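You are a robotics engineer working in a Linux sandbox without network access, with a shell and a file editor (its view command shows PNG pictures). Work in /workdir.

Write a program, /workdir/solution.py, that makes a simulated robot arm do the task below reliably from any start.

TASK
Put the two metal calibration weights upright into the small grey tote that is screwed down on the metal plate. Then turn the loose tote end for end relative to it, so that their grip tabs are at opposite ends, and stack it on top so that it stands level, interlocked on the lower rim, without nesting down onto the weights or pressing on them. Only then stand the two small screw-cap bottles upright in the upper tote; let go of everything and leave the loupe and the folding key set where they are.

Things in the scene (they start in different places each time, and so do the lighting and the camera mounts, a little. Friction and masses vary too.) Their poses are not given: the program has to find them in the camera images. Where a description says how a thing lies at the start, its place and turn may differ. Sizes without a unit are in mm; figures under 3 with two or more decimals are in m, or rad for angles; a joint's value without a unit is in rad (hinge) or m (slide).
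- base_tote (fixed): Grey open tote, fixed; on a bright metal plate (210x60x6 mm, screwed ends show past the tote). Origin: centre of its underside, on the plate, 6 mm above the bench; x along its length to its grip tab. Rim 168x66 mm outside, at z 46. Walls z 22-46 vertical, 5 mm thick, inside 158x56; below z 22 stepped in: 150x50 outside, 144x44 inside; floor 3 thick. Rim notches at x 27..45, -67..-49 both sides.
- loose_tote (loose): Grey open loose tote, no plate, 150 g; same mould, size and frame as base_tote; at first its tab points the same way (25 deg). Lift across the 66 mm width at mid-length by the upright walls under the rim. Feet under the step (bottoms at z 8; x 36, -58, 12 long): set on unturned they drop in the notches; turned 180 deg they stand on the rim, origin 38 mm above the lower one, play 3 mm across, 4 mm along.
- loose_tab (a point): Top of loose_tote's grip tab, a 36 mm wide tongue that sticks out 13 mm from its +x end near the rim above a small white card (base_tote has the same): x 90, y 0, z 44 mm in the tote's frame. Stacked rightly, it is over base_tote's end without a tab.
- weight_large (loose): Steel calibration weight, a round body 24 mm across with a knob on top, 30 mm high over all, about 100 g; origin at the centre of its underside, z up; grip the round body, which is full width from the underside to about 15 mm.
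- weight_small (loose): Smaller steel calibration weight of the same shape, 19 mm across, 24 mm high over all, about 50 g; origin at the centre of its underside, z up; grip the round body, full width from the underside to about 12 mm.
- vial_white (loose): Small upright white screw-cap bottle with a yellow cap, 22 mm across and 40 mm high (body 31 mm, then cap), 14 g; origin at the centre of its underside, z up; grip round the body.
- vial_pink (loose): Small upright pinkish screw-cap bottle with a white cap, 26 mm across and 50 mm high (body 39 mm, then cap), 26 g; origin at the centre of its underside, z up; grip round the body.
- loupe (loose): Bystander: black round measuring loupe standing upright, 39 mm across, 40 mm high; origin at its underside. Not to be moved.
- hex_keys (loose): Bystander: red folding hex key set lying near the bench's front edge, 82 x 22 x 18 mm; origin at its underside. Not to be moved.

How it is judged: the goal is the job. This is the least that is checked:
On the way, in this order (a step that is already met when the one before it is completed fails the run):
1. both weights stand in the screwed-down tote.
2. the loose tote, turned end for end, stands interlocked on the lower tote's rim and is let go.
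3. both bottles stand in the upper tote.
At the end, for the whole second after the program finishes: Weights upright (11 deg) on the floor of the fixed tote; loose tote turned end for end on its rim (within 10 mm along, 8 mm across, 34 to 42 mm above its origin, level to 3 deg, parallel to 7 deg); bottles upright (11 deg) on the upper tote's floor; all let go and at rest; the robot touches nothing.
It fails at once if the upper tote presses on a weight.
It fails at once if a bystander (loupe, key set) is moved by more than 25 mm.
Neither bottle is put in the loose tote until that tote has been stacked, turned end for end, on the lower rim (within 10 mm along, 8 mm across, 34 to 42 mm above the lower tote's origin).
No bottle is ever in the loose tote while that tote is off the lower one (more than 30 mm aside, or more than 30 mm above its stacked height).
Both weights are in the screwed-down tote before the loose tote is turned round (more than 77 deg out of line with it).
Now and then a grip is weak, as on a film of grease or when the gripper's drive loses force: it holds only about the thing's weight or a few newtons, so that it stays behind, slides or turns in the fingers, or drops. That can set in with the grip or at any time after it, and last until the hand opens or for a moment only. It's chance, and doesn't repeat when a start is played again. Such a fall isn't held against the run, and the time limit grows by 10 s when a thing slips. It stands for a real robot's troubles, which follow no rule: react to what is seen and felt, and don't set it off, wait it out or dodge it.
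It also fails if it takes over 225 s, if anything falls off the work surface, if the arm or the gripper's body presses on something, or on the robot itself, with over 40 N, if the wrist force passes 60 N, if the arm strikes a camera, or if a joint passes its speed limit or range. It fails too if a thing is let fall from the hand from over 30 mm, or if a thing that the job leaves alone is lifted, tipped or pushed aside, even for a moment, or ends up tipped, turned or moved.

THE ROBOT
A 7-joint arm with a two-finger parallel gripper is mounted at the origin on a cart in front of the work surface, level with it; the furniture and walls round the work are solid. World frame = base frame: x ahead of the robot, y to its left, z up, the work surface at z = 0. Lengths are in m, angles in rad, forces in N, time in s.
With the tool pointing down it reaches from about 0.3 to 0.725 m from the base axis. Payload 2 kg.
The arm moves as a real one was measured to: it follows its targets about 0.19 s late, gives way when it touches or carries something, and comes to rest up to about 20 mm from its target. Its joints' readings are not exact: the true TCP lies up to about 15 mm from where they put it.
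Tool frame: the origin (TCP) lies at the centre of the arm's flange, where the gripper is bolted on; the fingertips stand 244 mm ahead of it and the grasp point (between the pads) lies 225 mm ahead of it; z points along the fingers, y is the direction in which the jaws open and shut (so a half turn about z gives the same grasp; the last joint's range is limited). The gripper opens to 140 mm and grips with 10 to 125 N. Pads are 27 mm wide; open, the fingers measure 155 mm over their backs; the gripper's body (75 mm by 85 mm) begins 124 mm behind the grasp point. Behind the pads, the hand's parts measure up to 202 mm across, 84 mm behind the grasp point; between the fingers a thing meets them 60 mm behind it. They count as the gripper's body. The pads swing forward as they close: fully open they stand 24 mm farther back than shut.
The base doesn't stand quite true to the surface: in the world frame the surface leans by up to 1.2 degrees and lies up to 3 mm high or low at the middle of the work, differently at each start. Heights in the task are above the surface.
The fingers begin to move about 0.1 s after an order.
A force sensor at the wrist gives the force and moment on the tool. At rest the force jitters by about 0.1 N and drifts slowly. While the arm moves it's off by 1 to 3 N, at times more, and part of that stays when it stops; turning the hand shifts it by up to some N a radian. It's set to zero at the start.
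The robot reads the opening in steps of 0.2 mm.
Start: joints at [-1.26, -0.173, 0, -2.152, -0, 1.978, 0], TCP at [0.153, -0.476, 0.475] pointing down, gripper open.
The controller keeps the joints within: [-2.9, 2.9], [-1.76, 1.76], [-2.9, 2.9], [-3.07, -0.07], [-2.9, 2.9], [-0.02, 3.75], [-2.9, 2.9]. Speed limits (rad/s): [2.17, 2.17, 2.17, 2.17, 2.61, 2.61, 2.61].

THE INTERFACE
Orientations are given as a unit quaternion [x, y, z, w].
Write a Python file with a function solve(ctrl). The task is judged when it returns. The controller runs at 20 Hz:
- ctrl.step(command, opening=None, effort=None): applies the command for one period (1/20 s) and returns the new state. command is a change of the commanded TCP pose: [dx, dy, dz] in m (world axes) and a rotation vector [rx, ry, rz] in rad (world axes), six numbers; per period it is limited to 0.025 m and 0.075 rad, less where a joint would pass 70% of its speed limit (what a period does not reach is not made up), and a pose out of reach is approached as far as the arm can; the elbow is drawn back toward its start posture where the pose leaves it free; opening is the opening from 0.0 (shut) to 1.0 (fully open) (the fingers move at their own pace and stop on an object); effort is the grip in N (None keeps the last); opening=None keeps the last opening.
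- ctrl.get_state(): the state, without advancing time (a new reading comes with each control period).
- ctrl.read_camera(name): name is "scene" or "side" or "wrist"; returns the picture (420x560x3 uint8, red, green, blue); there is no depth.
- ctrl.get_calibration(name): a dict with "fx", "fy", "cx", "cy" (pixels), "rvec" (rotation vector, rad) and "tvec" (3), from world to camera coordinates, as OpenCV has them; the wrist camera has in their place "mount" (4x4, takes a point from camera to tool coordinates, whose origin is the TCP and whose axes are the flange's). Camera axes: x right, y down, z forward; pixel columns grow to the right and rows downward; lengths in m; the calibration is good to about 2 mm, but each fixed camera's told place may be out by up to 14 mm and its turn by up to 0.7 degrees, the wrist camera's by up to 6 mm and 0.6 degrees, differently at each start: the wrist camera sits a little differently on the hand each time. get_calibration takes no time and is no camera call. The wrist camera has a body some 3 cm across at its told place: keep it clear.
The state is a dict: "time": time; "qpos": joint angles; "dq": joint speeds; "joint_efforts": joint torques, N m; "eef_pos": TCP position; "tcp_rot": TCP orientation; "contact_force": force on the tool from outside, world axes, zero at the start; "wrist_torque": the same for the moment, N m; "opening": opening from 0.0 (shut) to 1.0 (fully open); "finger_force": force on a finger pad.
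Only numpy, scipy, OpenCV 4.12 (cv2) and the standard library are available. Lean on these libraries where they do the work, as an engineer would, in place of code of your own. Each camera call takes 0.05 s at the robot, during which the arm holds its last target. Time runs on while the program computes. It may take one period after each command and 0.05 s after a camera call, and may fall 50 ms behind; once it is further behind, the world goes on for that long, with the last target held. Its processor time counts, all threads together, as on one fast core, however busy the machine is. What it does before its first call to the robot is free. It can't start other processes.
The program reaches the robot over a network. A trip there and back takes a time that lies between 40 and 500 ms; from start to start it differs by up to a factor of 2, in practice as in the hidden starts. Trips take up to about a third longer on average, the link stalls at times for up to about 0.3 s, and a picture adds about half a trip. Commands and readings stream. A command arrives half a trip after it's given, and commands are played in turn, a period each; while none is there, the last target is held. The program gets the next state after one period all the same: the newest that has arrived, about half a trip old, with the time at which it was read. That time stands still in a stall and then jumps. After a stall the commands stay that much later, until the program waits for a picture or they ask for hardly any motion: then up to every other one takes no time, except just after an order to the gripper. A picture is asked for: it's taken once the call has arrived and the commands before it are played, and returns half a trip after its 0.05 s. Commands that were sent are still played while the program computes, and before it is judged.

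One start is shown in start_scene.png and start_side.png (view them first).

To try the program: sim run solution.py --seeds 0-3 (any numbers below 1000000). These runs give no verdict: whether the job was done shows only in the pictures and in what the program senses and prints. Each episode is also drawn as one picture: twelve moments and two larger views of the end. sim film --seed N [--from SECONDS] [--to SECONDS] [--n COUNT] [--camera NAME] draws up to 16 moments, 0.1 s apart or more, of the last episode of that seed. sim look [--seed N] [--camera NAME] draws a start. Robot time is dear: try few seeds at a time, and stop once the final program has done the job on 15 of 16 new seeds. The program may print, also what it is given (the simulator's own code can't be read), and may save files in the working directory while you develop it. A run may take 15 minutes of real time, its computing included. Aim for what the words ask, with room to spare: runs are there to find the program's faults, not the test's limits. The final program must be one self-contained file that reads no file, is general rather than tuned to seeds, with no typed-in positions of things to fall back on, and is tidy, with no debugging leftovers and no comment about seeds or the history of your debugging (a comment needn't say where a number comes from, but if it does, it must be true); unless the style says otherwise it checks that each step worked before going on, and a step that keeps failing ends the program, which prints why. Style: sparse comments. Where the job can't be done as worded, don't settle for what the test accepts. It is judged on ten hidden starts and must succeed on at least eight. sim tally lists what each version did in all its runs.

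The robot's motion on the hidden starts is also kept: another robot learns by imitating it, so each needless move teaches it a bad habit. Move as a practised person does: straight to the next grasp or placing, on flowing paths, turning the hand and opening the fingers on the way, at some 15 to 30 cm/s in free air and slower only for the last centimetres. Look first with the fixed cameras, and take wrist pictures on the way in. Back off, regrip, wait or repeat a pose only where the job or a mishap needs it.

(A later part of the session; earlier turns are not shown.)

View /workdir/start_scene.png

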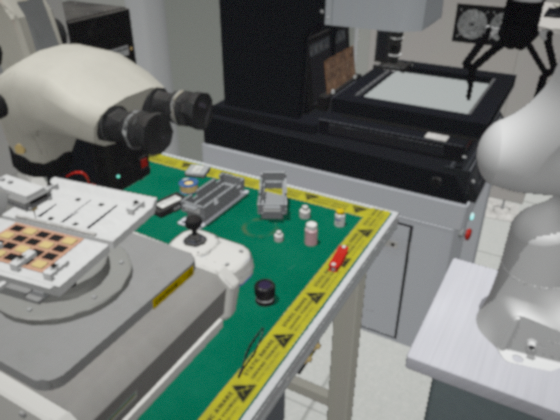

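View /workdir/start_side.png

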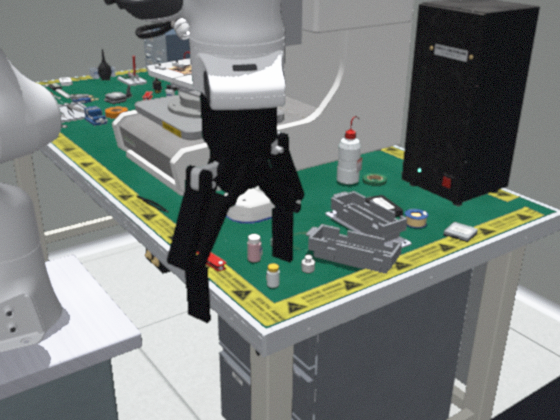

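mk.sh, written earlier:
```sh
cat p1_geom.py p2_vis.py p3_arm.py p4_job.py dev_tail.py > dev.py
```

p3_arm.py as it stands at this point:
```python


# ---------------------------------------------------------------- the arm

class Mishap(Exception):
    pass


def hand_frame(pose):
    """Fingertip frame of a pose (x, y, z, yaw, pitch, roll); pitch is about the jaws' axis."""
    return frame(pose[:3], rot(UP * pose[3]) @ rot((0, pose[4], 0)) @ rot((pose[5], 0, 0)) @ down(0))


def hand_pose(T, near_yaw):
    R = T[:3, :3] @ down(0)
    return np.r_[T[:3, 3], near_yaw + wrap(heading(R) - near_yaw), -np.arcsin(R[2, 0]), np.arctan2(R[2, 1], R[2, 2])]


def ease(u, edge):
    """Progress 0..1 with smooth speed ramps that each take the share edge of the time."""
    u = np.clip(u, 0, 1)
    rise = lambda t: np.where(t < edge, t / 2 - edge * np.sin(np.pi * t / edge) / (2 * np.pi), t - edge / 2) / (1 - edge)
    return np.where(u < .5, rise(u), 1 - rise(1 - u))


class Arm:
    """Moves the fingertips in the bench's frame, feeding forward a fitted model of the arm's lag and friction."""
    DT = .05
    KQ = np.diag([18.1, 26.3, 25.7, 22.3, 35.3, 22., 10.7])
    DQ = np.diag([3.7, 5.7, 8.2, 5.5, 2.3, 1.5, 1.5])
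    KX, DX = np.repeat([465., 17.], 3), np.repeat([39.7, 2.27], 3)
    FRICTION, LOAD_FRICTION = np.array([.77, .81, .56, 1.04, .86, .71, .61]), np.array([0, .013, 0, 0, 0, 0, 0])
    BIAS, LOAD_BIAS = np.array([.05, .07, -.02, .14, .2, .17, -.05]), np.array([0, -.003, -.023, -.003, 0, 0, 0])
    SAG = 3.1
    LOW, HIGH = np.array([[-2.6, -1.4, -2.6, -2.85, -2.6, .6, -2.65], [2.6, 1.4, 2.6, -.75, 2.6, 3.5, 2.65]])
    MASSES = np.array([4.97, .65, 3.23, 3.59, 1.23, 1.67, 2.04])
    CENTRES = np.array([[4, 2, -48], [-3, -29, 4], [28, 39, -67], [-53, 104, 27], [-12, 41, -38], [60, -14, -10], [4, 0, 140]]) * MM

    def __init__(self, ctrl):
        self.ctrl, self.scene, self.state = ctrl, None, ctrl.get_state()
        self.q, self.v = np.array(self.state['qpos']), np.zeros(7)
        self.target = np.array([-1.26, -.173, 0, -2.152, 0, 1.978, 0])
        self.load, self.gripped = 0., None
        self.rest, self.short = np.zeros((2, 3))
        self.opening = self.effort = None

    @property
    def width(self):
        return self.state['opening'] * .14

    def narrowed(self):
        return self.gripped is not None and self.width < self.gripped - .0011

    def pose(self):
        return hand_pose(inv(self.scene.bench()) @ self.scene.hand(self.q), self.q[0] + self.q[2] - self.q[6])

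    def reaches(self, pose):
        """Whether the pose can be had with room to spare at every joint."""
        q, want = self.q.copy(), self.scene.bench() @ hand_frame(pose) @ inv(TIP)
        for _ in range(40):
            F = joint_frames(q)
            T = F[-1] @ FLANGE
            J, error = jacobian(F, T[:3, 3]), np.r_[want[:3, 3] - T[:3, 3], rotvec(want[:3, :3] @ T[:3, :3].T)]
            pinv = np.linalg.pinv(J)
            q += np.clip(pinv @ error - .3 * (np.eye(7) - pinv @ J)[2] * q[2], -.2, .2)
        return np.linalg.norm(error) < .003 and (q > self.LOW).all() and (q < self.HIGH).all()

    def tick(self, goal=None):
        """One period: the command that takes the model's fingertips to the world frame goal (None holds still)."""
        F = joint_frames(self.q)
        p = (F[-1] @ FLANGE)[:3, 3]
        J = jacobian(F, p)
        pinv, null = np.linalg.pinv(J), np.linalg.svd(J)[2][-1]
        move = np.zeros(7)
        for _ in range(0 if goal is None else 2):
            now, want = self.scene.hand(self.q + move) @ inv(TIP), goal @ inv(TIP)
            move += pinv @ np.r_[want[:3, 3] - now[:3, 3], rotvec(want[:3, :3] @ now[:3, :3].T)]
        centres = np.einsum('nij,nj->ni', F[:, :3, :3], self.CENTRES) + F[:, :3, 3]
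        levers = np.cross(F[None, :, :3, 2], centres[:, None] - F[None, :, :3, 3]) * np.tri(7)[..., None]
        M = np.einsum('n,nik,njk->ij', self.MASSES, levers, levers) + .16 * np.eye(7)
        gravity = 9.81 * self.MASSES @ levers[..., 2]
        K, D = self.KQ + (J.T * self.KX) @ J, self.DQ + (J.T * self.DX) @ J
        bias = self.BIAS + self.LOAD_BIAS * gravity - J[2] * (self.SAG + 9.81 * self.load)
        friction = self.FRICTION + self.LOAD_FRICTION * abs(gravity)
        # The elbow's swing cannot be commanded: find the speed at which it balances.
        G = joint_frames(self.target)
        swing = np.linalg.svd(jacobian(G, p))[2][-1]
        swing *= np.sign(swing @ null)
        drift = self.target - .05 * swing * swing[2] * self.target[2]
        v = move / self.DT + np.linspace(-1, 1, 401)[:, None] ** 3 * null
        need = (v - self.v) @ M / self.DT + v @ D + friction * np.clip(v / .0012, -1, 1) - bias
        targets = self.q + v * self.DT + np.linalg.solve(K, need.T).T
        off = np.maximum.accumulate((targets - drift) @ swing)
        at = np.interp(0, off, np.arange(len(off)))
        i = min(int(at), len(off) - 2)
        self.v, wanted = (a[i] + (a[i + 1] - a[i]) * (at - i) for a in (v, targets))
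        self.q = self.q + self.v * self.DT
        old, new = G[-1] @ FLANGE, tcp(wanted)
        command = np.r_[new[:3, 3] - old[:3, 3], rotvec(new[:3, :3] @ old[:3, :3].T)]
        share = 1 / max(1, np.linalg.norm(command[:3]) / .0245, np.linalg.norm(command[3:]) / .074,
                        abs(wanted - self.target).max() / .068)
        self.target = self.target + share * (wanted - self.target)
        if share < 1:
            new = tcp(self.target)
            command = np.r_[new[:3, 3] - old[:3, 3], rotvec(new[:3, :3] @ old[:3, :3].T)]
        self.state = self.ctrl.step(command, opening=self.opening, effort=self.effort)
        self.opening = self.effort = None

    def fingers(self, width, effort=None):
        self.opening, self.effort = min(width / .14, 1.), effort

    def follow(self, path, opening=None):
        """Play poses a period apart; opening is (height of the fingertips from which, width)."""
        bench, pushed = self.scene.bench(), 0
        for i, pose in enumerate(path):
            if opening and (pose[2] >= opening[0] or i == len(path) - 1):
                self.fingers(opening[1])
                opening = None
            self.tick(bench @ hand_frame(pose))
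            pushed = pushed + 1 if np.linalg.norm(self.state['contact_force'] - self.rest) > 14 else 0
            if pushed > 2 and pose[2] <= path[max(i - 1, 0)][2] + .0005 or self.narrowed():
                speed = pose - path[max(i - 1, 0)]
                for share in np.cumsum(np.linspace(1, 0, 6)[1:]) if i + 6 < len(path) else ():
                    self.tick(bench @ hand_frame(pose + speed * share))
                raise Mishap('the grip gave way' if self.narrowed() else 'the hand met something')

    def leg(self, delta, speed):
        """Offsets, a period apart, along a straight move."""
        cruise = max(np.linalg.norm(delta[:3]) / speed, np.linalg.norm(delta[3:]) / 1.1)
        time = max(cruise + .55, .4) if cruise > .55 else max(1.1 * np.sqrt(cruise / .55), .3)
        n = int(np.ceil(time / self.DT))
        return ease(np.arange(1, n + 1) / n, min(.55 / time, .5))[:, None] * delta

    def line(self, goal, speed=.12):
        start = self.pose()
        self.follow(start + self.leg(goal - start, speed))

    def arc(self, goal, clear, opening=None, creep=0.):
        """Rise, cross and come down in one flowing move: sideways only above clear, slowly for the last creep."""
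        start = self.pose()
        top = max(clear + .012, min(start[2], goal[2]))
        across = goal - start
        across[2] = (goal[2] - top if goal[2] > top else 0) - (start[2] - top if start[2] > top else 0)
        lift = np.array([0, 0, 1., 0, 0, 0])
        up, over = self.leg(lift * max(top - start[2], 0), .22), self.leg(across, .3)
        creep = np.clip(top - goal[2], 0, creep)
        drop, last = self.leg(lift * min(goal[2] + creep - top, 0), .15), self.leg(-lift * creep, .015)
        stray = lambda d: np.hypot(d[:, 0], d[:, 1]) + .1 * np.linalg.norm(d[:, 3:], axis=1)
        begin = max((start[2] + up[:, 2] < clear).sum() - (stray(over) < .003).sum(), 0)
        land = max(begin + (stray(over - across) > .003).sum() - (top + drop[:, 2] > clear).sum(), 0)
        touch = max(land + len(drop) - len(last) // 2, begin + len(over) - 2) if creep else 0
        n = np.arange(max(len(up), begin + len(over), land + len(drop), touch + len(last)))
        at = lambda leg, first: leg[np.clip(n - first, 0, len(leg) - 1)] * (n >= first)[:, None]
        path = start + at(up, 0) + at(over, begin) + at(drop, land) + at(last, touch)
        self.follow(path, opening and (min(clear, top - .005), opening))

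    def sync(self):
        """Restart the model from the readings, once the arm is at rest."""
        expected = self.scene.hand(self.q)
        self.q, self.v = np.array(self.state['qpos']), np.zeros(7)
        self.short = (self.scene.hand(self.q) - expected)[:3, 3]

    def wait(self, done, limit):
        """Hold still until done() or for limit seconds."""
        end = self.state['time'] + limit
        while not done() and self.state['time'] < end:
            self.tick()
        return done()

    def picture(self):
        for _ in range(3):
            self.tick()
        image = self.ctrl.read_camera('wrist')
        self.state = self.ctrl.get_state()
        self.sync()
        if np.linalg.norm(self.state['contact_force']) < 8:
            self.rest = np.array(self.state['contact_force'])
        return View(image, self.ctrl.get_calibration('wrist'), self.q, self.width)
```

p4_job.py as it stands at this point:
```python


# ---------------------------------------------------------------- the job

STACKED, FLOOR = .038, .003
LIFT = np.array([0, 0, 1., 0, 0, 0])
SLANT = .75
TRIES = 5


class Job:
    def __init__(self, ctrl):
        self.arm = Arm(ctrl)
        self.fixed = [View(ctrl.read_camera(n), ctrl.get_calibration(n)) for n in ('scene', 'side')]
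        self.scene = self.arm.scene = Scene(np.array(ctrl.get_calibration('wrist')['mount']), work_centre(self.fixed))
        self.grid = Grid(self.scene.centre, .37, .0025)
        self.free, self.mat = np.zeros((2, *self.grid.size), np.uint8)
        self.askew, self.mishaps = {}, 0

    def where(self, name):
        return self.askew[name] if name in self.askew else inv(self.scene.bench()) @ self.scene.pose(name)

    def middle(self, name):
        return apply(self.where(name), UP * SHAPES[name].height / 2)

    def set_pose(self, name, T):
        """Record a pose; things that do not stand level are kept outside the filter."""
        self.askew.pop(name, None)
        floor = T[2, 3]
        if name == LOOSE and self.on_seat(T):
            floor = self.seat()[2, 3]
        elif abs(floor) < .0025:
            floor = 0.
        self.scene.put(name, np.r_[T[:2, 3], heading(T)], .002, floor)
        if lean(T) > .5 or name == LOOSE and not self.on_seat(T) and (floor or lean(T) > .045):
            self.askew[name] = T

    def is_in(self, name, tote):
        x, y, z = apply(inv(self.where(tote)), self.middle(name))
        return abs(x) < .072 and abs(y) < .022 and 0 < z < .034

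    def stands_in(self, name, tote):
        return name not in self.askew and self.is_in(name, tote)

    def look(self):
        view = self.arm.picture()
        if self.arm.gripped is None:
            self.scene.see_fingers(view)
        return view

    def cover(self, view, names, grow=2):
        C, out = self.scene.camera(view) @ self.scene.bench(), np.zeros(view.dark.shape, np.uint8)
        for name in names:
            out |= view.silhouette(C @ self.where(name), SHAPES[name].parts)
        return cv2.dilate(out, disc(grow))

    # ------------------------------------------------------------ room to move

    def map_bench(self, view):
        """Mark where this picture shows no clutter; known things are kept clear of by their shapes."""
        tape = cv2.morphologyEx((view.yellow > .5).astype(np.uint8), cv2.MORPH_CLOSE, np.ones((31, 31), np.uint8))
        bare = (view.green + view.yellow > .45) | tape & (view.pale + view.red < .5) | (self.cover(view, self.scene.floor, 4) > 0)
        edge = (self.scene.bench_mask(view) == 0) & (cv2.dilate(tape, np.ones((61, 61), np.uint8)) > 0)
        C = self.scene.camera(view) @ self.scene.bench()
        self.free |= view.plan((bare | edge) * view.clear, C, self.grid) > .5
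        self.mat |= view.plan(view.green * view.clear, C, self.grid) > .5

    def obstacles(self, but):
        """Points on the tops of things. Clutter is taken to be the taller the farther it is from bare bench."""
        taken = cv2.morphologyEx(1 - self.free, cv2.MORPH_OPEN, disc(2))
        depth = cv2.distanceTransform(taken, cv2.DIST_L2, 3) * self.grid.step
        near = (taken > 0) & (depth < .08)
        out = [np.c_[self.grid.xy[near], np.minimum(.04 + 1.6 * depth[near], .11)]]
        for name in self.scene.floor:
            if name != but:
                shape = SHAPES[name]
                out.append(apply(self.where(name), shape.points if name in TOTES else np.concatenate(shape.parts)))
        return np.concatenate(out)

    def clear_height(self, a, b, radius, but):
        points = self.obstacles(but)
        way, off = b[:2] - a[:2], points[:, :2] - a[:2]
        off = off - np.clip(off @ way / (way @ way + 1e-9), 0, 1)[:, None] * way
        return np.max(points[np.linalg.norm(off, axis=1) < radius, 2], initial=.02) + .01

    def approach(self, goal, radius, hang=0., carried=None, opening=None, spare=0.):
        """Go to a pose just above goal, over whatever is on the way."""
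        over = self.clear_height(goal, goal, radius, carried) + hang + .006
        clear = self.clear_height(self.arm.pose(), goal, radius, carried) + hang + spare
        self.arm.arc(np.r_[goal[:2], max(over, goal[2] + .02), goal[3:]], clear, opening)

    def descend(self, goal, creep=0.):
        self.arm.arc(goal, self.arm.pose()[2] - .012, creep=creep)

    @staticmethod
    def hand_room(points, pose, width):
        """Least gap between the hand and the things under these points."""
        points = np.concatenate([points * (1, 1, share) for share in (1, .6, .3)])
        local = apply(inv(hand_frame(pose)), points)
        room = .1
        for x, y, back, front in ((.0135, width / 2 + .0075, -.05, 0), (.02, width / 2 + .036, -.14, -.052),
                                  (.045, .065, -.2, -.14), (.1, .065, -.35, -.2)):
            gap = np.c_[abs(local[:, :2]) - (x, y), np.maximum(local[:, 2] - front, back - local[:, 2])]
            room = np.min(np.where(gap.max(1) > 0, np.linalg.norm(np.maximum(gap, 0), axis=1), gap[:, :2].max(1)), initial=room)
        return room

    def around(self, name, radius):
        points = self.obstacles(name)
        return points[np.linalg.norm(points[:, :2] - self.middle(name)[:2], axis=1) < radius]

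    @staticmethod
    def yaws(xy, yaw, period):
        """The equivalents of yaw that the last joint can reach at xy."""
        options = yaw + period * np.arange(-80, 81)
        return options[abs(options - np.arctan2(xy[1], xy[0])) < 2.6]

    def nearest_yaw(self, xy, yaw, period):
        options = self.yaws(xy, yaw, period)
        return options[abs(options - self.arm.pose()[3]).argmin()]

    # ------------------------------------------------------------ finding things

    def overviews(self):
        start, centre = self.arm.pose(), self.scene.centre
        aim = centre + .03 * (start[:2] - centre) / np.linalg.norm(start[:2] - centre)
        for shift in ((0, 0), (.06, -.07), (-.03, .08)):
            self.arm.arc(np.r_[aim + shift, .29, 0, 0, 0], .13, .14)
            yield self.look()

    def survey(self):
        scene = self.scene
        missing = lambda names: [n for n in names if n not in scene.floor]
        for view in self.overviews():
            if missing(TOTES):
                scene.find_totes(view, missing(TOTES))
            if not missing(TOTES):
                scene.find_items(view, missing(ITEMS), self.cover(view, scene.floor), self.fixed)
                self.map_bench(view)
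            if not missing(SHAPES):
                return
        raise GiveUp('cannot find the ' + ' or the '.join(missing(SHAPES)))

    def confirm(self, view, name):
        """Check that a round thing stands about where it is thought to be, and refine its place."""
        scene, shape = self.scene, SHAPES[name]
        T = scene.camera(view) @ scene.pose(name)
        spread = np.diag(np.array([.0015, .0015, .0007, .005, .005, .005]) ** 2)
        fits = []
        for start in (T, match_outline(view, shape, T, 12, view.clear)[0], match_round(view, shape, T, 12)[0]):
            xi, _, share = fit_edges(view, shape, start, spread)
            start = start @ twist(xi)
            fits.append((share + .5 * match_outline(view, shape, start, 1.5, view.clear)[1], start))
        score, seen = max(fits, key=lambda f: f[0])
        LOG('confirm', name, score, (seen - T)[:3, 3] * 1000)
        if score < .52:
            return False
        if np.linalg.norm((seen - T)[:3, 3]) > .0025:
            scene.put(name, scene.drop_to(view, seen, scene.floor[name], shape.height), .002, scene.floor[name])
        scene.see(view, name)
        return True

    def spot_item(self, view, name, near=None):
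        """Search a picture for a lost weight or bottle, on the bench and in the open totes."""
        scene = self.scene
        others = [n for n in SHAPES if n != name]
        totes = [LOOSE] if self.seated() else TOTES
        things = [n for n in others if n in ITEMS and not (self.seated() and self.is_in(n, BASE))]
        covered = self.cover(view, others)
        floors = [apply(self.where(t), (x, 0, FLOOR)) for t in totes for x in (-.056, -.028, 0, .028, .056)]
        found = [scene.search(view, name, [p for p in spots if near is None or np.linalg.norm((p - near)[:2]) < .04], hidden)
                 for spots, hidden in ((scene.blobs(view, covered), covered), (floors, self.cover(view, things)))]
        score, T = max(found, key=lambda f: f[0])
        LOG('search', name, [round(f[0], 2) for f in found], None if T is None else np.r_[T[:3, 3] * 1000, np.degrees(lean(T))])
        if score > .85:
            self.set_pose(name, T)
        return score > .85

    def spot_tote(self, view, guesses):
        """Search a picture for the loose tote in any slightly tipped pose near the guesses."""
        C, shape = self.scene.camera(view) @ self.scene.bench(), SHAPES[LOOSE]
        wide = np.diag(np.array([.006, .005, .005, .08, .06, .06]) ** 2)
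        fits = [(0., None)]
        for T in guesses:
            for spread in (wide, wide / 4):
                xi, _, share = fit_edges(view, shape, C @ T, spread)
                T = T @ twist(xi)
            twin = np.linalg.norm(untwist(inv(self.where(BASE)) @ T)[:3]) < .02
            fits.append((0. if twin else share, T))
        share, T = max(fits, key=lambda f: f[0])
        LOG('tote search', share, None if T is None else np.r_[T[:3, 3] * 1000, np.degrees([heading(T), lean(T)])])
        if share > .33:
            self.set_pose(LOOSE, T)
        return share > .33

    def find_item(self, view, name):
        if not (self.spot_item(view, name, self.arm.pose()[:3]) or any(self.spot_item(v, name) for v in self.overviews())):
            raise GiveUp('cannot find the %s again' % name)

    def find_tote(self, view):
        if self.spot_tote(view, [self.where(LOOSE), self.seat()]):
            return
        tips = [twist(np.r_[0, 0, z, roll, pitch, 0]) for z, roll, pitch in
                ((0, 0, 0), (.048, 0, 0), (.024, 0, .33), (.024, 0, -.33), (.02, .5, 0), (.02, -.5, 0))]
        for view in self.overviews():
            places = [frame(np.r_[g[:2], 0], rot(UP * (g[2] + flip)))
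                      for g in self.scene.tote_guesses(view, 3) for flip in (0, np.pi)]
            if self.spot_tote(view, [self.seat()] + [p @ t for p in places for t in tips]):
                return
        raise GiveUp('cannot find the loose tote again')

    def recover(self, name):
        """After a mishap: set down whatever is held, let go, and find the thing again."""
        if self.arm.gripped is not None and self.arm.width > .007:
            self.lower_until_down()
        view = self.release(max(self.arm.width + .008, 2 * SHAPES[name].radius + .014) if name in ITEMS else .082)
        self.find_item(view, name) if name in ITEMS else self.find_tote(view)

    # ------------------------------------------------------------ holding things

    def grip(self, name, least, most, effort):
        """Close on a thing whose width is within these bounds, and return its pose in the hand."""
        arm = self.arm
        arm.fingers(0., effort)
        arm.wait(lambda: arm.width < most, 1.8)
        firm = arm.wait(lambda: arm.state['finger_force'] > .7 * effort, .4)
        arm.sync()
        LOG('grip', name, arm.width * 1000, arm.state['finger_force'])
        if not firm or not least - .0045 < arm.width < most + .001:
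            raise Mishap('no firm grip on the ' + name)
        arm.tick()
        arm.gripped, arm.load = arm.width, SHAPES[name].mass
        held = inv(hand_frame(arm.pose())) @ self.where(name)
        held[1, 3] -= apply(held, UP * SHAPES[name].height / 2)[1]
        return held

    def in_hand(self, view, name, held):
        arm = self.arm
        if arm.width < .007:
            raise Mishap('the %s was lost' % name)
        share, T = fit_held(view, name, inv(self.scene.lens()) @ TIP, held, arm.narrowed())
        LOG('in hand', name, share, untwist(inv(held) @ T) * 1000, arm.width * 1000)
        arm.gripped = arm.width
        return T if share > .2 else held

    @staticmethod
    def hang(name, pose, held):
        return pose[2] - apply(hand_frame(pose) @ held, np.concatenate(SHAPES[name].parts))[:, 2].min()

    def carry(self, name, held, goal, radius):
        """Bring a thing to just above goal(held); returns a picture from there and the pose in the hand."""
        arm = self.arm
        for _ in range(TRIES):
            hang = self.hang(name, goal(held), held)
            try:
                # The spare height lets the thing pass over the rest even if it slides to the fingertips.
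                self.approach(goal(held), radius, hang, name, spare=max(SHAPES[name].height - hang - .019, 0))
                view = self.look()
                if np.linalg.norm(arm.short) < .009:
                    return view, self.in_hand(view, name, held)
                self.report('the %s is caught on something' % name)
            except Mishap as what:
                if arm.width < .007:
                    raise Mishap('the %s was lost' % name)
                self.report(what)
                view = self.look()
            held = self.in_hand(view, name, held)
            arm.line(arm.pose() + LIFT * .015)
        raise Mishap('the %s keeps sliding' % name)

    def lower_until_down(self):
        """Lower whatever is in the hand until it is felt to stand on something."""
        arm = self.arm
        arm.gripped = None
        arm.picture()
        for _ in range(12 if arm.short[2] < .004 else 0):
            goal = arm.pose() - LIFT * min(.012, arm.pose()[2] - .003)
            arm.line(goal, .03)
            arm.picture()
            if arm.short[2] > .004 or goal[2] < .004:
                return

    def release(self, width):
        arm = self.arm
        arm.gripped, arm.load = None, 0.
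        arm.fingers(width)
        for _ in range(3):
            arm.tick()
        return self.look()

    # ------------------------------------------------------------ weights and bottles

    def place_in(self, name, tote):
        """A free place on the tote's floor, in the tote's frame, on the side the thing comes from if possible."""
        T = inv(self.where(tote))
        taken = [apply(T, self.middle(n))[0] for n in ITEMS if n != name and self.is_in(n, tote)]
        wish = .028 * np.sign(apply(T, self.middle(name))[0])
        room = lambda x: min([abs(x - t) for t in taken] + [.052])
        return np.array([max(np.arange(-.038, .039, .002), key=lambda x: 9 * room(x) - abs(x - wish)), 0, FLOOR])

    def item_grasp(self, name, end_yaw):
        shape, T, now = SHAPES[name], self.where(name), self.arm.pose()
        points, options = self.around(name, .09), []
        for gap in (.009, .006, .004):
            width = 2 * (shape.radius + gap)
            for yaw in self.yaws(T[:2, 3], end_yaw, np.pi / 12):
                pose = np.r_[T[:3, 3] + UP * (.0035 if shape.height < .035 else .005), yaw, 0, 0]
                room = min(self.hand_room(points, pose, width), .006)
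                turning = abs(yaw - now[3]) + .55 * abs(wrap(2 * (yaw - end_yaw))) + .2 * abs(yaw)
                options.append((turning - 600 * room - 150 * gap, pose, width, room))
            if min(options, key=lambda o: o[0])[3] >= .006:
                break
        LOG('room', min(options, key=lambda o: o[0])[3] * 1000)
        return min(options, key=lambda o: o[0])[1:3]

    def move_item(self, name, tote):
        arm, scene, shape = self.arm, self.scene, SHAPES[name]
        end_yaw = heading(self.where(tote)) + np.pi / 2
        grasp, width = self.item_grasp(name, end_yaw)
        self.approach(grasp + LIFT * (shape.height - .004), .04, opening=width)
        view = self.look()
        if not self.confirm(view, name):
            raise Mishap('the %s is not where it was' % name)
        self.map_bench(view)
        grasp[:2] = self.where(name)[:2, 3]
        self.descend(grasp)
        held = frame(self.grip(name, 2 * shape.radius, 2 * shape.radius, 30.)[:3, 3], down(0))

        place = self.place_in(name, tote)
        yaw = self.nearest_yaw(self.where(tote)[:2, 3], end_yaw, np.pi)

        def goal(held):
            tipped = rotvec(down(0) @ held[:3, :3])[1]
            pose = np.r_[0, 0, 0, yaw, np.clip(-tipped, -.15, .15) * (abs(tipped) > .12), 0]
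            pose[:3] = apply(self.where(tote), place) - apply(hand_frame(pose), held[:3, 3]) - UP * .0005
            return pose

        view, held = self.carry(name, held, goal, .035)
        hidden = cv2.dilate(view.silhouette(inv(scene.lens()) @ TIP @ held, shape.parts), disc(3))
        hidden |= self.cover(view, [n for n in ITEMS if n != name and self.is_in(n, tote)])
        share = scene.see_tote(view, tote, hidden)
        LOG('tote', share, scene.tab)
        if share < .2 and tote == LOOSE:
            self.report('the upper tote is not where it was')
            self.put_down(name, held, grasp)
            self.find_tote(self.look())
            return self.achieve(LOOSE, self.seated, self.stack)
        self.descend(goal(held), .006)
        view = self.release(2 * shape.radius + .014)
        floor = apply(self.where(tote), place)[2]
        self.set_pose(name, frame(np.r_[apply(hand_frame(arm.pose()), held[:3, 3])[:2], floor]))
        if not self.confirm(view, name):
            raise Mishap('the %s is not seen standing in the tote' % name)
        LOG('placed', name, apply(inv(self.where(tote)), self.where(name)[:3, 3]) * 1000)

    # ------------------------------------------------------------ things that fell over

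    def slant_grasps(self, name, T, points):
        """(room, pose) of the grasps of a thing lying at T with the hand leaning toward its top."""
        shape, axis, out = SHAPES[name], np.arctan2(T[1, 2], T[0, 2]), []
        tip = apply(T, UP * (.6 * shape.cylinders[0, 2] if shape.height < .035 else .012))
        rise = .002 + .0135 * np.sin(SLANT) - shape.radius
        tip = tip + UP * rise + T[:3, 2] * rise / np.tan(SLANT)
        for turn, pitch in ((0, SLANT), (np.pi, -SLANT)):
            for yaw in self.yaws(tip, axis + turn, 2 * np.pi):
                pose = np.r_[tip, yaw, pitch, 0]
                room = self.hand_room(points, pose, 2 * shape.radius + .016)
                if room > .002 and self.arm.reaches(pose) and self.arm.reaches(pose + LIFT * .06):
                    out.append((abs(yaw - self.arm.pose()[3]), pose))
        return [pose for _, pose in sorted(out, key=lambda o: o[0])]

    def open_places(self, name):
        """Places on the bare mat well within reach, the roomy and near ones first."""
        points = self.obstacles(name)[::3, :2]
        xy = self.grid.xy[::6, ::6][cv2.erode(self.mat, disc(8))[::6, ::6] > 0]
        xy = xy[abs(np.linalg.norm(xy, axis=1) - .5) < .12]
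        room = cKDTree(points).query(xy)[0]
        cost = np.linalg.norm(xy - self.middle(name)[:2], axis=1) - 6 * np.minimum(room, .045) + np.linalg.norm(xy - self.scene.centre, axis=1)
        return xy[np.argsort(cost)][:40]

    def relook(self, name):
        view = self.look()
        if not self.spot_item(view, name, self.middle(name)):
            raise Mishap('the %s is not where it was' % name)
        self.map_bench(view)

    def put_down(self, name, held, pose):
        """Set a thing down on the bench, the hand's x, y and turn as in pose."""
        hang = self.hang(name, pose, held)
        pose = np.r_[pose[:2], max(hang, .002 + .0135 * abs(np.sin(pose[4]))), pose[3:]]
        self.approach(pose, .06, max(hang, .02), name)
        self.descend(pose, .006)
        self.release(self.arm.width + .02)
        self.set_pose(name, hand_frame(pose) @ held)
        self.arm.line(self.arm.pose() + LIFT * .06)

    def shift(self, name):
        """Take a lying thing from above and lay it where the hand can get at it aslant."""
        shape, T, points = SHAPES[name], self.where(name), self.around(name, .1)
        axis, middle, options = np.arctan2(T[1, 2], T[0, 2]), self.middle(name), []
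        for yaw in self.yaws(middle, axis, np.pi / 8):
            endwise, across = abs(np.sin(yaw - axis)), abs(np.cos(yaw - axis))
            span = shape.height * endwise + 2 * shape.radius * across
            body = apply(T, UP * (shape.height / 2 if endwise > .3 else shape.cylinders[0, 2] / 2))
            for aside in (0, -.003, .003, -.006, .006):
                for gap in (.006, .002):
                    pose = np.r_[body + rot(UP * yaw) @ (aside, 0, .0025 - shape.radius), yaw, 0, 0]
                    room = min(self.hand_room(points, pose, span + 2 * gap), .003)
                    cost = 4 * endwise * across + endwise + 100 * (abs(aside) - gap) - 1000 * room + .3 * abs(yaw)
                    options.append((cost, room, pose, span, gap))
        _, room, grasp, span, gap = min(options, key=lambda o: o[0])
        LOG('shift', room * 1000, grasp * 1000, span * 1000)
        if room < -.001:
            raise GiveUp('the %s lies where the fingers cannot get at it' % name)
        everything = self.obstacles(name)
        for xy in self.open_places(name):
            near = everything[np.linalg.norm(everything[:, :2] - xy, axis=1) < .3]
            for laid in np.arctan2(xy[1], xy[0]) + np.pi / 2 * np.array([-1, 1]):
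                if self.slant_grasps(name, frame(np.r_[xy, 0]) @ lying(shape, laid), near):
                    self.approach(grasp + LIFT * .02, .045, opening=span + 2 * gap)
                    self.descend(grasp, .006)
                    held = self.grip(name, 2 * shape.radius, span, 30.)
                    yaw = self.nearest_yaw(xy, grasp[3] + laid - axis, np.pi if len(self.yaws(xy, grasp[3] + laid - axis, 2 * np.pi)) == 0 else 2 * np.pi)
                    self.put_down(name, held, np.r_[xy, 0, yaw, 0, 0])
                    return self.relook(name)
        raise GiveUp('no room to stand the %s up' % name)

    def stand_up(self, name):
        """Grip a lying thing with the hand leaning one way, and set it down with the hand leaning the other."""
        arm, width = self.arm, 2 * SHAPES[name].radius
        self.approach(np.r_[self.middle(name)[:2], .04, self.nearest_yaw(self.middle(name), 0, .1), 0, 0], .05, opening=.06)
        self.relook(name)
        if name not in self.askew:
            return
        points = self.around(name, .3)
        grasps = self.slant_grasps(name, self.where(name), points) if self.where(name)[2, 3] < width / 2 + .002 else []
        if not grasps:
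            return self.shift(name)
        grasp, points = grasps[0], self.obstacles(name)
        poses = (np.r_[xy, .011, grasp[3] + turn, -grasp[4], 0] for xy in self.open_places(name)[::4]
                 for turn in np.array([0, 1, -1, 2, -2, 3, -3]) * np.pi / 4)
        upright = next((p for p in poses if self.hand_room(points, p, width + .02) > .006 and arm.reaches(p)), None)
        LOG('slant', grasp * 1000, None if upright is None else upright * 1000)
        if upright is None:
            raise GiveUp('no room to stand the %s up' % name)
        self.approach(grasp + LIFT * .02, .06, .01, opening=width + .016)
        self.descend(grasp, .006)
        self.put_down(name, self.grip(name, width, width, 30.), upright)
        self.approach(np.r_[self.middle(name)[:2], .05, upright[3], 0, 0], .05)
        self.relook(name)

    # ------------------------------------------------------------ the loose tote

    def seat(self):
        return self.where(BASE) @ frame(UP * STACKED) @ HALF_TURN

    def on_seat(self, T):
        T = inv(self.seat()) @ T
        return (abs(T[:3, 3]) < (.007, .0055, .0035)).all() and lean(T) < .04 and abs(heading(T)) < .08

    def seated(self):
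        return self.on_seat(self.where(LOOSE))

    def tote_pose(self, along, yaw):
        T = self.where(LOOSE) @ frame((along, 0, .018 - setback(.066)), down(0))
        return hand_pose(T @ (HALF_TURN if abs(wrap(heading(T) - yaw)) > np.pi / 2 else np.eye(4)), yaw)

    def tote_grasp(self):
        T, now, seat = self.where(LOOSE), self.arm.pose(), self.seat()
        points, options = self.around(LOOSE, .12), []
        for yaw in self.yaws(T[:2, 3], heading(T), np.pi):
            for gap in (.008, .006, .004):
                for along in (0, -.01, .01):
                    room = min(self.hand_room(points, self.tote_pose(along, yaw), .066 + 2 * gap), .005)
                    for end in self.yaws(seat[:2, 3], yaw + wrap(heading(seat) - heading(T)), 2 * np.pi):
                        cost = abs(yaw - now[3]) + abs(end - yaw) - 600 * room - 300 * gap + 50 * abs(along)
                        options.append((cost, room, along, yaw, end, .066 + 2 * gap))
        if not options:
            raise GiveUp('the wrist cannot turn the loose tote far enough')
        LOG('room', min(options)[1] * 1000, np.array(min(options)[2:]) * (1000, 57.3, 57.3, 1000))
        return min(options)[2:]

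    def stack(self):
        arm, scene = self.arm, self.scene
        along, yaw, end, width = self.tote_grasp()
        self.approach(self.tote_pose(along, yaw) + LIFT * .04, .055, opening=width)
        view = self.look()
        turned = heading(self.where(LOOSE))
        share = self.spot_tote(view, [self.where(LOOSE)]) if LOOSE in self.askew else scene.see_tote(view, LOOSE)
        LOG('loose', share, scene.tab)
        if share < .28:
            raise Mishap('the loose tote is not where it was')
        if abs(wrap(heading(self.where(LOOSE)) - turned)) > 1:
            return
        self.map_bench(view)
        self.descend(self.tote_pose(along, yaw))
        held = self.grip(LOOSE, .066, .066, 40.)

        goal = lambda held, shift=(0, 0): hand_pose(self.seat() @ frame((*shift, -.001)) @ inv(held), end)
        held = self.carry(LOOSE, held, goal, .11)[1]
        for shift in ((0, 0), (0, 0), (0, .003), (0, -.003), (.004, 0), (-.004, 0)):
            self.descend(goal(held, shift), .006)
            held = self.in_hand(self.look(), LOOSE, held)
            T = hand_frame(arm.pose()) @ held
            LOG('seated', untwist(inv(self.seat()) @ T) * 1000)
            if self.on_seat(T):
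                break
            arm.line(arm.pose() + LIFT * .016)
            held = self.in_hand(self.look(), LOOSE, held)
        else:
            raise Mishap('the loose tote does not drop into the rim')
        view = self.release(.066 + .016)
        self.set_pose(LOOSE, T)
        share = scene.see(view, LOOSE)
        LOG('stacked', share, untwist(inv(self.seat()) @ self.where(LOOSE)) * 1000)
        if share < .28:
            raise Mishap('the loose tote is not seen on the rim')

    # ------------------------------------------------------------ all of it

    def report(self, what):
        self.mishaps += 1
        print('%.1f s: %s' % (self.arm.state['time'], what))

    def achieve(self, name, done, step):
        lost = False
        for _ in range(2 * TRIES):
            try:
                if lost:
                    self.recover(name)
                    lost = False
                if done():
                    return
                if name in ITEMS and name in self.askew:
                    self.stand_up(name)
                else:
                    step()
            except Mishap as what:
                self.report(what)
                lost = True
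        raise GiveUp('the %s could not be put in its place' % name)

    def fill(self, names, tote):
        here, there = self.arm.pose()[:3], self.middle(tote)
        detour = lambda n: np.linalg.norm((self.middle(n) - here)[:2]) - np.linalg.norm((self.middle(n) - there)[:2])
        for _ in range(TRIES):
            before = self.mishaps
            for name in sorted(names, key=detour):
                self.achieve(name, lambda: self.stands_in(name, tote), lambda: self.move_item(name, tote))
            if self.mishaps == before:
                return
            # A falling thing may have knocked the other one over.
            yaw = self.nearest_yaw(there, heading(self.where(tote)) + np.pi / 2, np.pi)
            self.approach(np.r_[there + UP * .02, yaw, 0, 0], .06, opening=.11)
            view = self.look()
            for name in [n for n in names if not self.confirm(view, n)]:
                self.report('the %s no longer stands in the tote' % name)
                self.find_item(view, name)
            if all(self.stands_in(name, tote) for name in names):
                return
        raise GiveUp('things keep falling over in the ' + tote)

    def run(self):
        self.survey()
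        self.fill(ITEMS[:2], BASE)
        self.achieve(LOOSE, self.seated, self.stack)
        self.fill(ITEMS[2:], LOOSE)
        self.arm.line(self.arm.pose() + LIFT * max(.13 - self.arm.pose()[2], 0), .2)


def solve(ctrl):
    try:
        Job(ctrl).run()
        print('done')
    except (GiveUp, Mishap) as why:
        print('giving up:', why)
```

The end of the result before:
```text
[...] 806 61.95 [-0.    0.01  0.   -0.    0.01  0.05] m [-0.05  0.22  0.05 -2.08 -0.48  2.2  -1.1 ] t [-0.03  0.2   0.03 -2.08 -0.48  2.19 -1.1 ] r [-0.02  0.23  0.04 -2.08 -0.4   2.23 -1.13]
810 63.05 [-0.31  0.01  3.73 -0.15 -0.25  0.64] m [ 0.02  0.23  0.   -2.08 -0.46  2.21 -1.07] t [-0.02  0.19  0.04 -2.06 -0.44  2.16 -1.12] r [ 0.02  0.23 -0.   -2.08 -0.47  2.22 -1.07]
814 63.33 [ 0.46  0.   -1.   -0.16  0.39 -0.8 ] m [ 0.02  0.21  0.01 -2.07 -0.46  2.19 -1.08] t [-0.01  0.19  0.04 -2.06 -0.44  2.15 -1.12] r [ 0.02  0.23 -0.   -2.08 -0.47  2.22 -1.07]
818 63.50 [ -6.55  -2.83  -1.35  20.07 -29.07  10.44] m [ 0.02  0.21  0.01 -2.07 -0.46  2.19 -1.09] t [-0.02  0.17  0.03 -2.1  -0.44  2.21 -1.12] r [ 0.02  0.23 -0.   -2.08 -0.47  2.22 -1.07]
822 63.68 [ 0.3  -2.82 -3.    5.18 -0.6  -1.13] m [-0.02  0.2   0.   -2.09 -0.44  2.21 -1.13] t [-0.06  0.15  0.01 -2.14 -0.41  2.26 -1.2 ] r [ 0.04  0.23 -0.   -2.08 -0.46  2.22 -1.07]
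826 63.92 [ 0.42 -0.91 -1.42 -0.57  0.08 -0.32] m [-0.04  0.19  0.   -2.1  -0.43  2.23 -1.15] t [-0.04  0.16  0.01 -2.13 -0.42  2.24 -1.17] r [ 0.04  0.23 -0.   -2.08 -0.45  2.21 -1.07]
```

```bash
cd /workdir; python3 - <<'E'
s=open('p3_arm.py').read()
s=s.replace("""        centres = np.einsum""","""        move /= max(1, abs(move).max() / .066)
        move *= ((self.q + move > self.LOW - .15) | (move > 0)).all() and ((self.q + move < self.HIGH + .1) | (move < 0)).all()
        centres = np.einsum""")
s=s.replace("""        self.target = self.target + share""","""        self.settling = 10 if share < .9 else self.settling - 1
        self.target = self.target + share""")
s=s.replace("self.load, self.gripped = 0., None","self.load, self.gripped, self.settling = 0., None, 0")
s=s.replace("np.linalg.norm(delta[3:]) / 1.1)","np.linalg.norm(delta[3:] * (1, 1.7, 1.7)) / 1.1)")
a=s.index("    def picture")
s=s[:a]+'''    def picture(self):
        for _ in range(max(self.settling, 3)):
            self.tick()
        image, expected = self.ctrl.read_camera('wrist'), self.q
        self.state = self.ctrl.get_state()
        self.sync()
        force, miss = np.array(self.state['contact_force']), np.linalg.norm(self.short)
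        if miss > .01 and np.linalg.norm(force - self.rest) < 250 * miss:
            # Far off with nothing in the way: the controller's target is not where the model has it.
            self.target, self.short = self.target + self.q - expected, np.zeros(3)
        if np.linalg.norm(self.short) < .005:
            self.rest = force
        return View(image, self.ctrl.get_calibration('wrist'), self.q, self.width)
'''
open('p3_arm.py','w').write(s)
s=open('p4_job.py').read()
s=s.replace("self.spot_item(view, name, self.arm.pose()[:3])","self.spot_item(view, name)").replace("< .04], hidden)","< .05], hidden)")
s=s.replace("""        fits = [(0., None)]
""","""        fits, base = [(0., None)], self.where(BASE)
        base_share = fit_edges(view, SHAPES[BASE], C @ base, wide / 25)[2]
""").replace("""            twin = np.linalg.norm(untwist(inv(self.where(BASE)) @ T)[:3]) < .02
            fits.append((0. if twin else share, T))
""","""            x, y, z = apply(inv(base), T[:3, 3])
            on_base = abs(x) < .06 and abs(y) < .04
            if not (on_base and (z < .018 or share < base_share)):
                fits.append((share, T))
""")
a=s.index("    def tote_pose");b=s.index("    def stack")
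s=s[:a]+'''    def tote_pose(self, along, yaw, follow):
        """Grasp of the loose tote; follow is the share of its tilt that the hand takes on."""
        T = self.where(LOOSE) @ frame((along, 0, .018 - setback(.066)), down(0))
        pose = hand_pose(T @ (HALF_TURN if abs(wrap(heading(T) - yaw)) > np.pi / 2 else np.eye(4)), yaw)
        return pose * (1, 1, 1, 1, follow, 1)

    def tote_grasp(self):
        T, now, seat = self.where(LOOSE), self.arm.pose(), self.seat()
        points, options = self.around(LOOSE, .12), []
        for yaw in self.yaws(T[:2, 3], heading(T), np.pi):
            for end in self.yaws(seat[:2, 3], yaw + wrap(heading(seat) - heading(T)), 2 * np.pi):
                for along in (0, -.01, .01):
                    for gap in (.008, .006, .004):
                        room = min(self.hand_room(points, self.tote_pose(along, yaw, 1), .066 + 2 * gap), .005)
                        cost = abs(yaw - now[3]) + abs(end - yaw) - 600 * room - 300 * gap + 50 * abs(along)
                        options.append((cost, along, yaw, end, .066 + 2 * gap))
        for _, along, yaw, end, width in sorted(options):
            for follow in (1, .5, 0) if LOOSE in self.askew else (1,):
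                pose = self.tote_pose(along, yaw, follow)
                if self.arm.reaches(pose + LIFT * .05) and self.arm.reaches(hand_pose(seat @ inv(T) @ hand_frame(pose), end)):
                    LOG('room', self.hand_room(points, pose, width) * 1000, np.array([along, yaw, end, width, follow]) * (1000, 57.3, 57.3, 1000, 1))
                    return (along, yaw, follow), end, width
        raise GiveUp('the loose tote is out of reach')

'''+s[b:]
s=s.replace("along, yaw, end, width = self.tote_grasp()","grasp, end, width = self.tote_grasp()").replace("self.tote_pose(along, yaw) + LIFT * .04","self.tote_pose(*grasp) + LIFT * .04").replace("self.descend(self.tote_pose(along, yaw))","self.descend(self.tote_pose(*grasp))")
open('p4_job.py','w').write(s)
E
echo '{"-0.43988":{"pink bottle":2},"-0.44790":{"loose tote":40}}' > faults.json
sh mk.sh; (sim run dev.py --seeds 2;sim run dev.py --seeds 0) | grep -v  -e '] tote 0' -e placed
```

```text
seed 2: ran (110.44 s, 7.74 s of it while the program computed)
  peaks (forces smoothed over 0.04 s; joint_speed as a share of its limit): {'wrist_N': 8.9, 'joint_speed': 0.68}
  printed:
    4.9 [2] room 5.50
    7.2 [3] confirm small weight 1.01 [ 1.9 -0.6 -0.2]
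    8.8 [3] grip small weight 16.42 30.46
    11.1 [4] in hand small weight 0.43 [-0.2  0.2 -0.1  0.6  4.5  0. ] 16.42
    13.6 [5] confirm small weight 0.79 [-0.1 -0.1  0.3]
    13.6 [5] room 6.00
    16.4 [6] confirm large weight 0.90 [-0.1  0.2  0.1]
    18.0 [6] grip large weight 21.43 29.62
    20.7 [7] in hand large weight 0.50 [ 0.3 -0.1 -0.4 -1.  -0.  -0. ] 21.43
    23.2 [8] confirm large weight 0.70 [ 0.  -0.2  0.2]
    23.3 [8] room 14.09 [  0.  -92.4  80.9  82.    1. ]
    26.4 [9] loose 0.58 {'base': 0.2, 'loos': 0.21}
    28.2 [9] grip loose tote 64.75 42.93
    30.2 [9] INJECT DROP
    31.6 s: the loose tote was lost
    32.9 [10] tote search 0.11 [ 649.4 -196.9   13.1   91.6    6.2]
    36.4 [11] tote search 0.59 [ 652.6 -147.4   25.5    9.2   20.3]
    36.4 [11] room 44.11 [  0.    9.2 -99.1  82.    0.5]
    38.8 [12] tote search 0.32 [ 639.2 -149.6   30.9    8.9   20. ]
    38.8 [12] loose False {'base': 0.2, 'loos': 0.21}
    38.7 s: the loose tote is not where it was
    40.0 [13] tote search 0.30 [ 634.9 -150.1   33.2    8.9   19.6]
    43.3 [14] tote search 0.57 [ 653.  -148.1   24.3    9.1   20.2]
    43.3 [14] room 44.84 [  0.    9.1 -99.1  82.    0.5]
    45.7 [15] tote search 0.31 [ 637.  -149.6   32.2    9.    18.8]
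    45.7 [15] loose False {'base': 0.2, 'loos': 0.21}
    45.6 s: the loose tote is not where it was
    46.8 [16] tote search 0.45 [ 649.9 -147.5   28.2    9.    19.4]
    46.8 [16] room 42.12 [  0.    9.  -99.1  82.    1. ]
    48.7 [17] tote search 0.32 [ 630.8 -150.1   36.5    8.9   17.5]
    48.7 [17] loose False {'base': 0.2, 'loos': 0.21}
    48.6 s: the loose tote is not where it was
    49.8 [18] tote search 0.31 [ 631.2 -149.9   33.6    9.    18.2]
    53.6 [19] tote search 0.58 [ 653.7 -148.2   27.2    9.1   20.1]
    53.6 [19] room 45.15 [  0.    9.1 -99.1  82.    0.5]
    55.9 [20] tote search 0.37 [ 646.1 -148.2   29.9    9.    21. ]
    55.9 [20] loose True {'base': 0.2, 'loos': 0.21}
    57.6 [20] grip loose tote 64.75 41.09
    61.6 [21] in hand loose tote 0.39 [-0.8 -0.   0.5  5.   0.2  4.1] 64.75
    64.1 [22] in hand loose tote 0.43 [  4.3   0.1   0.5   2.6 -60.7   3.2] 64.75
    64.1 [22] seated [  4.1   1.4   6.9   7.1 -64.1   1.9]
    65.9 [23] in hand loose tote 0.44 [ 1.5 -0.1 -0.3 -1.9 47.4  0.4] 64.75
    68.2 [24] in hand loose tote 0.44 [ 0.4  0.1 -0.1  0.2 -4.7 -0.5] 64.75
    68.2 [24] seated [-0.2 -0.4 -1.5  0.5 -6.   0.5]
    69.3 [25] stacked 0.27 [-0.2 -0.4  0.  -0.   0.   0.5]
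    69.3 s: the loose tote is not seen on the rim
    70.3 [26] tote search 0.46 [ 557.1 -115.5   38.6 -100.3    2.9]
    70.3 [26] room 0.16 [   0.  -100.3  -99.1   82.     1. ]
    72.2 [27] tote search 0.48 [ 557.1 -115.9   38.  -100.3    3.4]
    72.2 [27] loose True {'base': 0.2, 'loos': 0.21}
    73.9 [27] grip loose tote 64.75 41.00
    75.5 [28] in hand loose tote 0.47 [ 0.  -0.1  0.   0.6  3.5  0.6] 64.75
    77.6 [29] in hand loose tote 0.46 [ 0.  -0.   0.1  1.3 -1.1  0.5] 64.75
    77.6 [29] seated [ 0.8 -0.5 -1.4  1.3 -4.4  1.7]
    78.6 [30] stacked 0.34 [-0.4 -0.7 -0.   0.  -0.   6. ]
    78.6 [30] room 6.00
    82.3 [31] confirm white bottle 0.97 [-1.3  0.3  0. ]
    83.9 [31] grip white bottle 19.84 31.08
    86.7 [32] in hand white bottle 0.78 [ -0.1   0.1   1.1   1.2 -11.7  -0. ] 19.84
    89.2 [33] confirm white bottle 0.78 [ 3.  -2.2  0.5]
    89.2 [33] room 6.00
    91.9 [34] confirm pink bottle 1.15 [ 0.3 -0.2  0.1]
    93.5 [34] grip pink bottle 24.17 29.64
    96.4 [35] in hand pink bottle 0.80 [ 0.3 -0.1 -1.1  5.4 -6.1 -0. ] 24.17
    98.9 [36] confirm pink bottle 0.45 [ 5.7 -3.3 -0.2]
    98.9 s: the pink bottle is not seen standing in the tote
    100.3 [37] search pink bottle [np.float64(0.7), np.float64(0.69)] [595.1  70.2  13.   90. ]
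    103.2 [38] search pink bottle [np.float64(0.8), np.float64(0.91)] [567.7 -84.9  47.    0.2]
    105.4 [39] confirm white bottle 0.92 [ 0.7  0.6 -0. ]
    105.4 [39] confirm pink bottle 0.43 [1.9 2.  0.2]
    105.4 s: the pink bottle no longer stands in the tote
    105.8 [39] search pink bottle [np.float64(0.7), np.float64(0.71)] [584.1 -79.2  60.   90. ]
    108.4 [40] search pink bottle [np.float64(0.73), np.float64(0.91)] [567.9 -84.2  47.    0.2]
    done
    arm err rms [1.2 0.9 1.5 2.  4.1 2.7] max [ 4.3  2.7  7.4  9.3 15.6 10.5]
    key -0.44790 x [ -2.9   1.4  -0.5  -3.7  13.2  -2.7 -15.9  -0.8  -3.9  -0.1   1.4  -1.1  -6.1   1.7  11.8   9. ]
seed 2 drawn, picture: /workdir/pics/film_30_2.png
1 run
seed 0: ran (62.58 s, 2.12 s of it while the program computed)
  peaks (forces smoothed over 0.04 s; joint_speed as a share of its limit): {'wrist_N': 5.14, 'joint_speed': 0.56}
  printed:
    4.9 [2] room 6.00
    7.4 [3] confirm large weight 0.87 [ 0.7 -1.8  0.1]
    9.0 [3] grip large weight 21.43 29.88
    11.7 [4] in hand large weight 0.37 [-1.3  0.  -0.5 -1.1  2.   0. ] 21.43
    14.3 [5] confirm large weight 0.90 [-0.3  0.2 -0.3]
    14.4 [5] room 5.50
    17.1 [6] confirm small weight 0.95 [ 1.8 -1.  -0.3]
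    18.6 [6] grip small weight 16.42 30.12
    21.1 [7] in hand small weight 0.25 [-0.2 -0.1  0.2  0.1 13.3 -0. ] 16.42
    23.8 [8] confirm small weight 0.91 [ 0.2 -0.3 -0.2]
    23.8 [8] room 100.00 [  0.  -39.9  79.3  82.    1. ]
    26.5 [9] loose 0.39 {'loos': 0.21, 'base': 0.22}
    28.3 [9] grip loose tote 64.75 43.27
    32.7 [10] in hand loose tote 0.38 [-0.7 -0.1  1.  -2.2  4.5  2.4] 64.75
    35.1 [11] in hand loose tote 0.42 [-0.1  0.  -0.1  1.   0.   0.1] 64.75
    35.1 [11] seated [-0.  -0.4  0.   1.   0.2  0.2]
    36.1 [12] stacked 0.42 [ 0.  -0.6  0.  -0.   0.  -0.3]
    36.1 [12] room 6.00
    39.7 [13] confirm pink bottle 1.20 [ 0.4 -0.5 -0.1]
    41.5 [13] grip pink bottle 24.17 29.52
    41.7 [13] INJECT DROP
    42.9 s: the grip gave way
    43.8 [14] in hand pink bottle 0.41 [   1.4   -0.4  -30.2    0.  -259.1   -1.4] 22.57
    46.1 [15] in hand pink bottle 0.25 [ 0.  -0.  -0.1 -0.3  1.1  0. ] 22.57
    48.6 [16] confirm pink bottle 1.12 [-0.7 -1.1  0.2]
    48.7 [16] room 6.00
    51.2 [17] confirm white bottle 1.05 [ 0.4 -0.5 -0.4]
    52.9 [17] grip white bottle 19.84 29.37
    55.8 [18] in hand white bottle 0.44 [-0.3  0.   0.6  3.7 -1.7 -0. ] 19.84
    58.3 [19] confirm white bottle 0.95 [ 0.2  0.2 -0.2]
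    60.2 [20] confirm white bottle 1.08 [ 0.1  0.2 -0.2]
    60.3 [20] confirm pink bottle 0.99 [-0.2 -0.   0.1]
    done
    arm err rms [1.4 0.7 0.8 1.  2.6 2. ] max [3.7 1.9 1.8 2.5 5.2 4.6]
    key -0.43988 x [ -4.7   5.1  -1.1  -3.   14.9   0.4 -18.2  -2.7  -2.3   2.6   7.2   8.    3.4   3.6   5.5   5.8]
seed 0 drawn, picture: /workdir/pics/film_31_0.png
1 run
```

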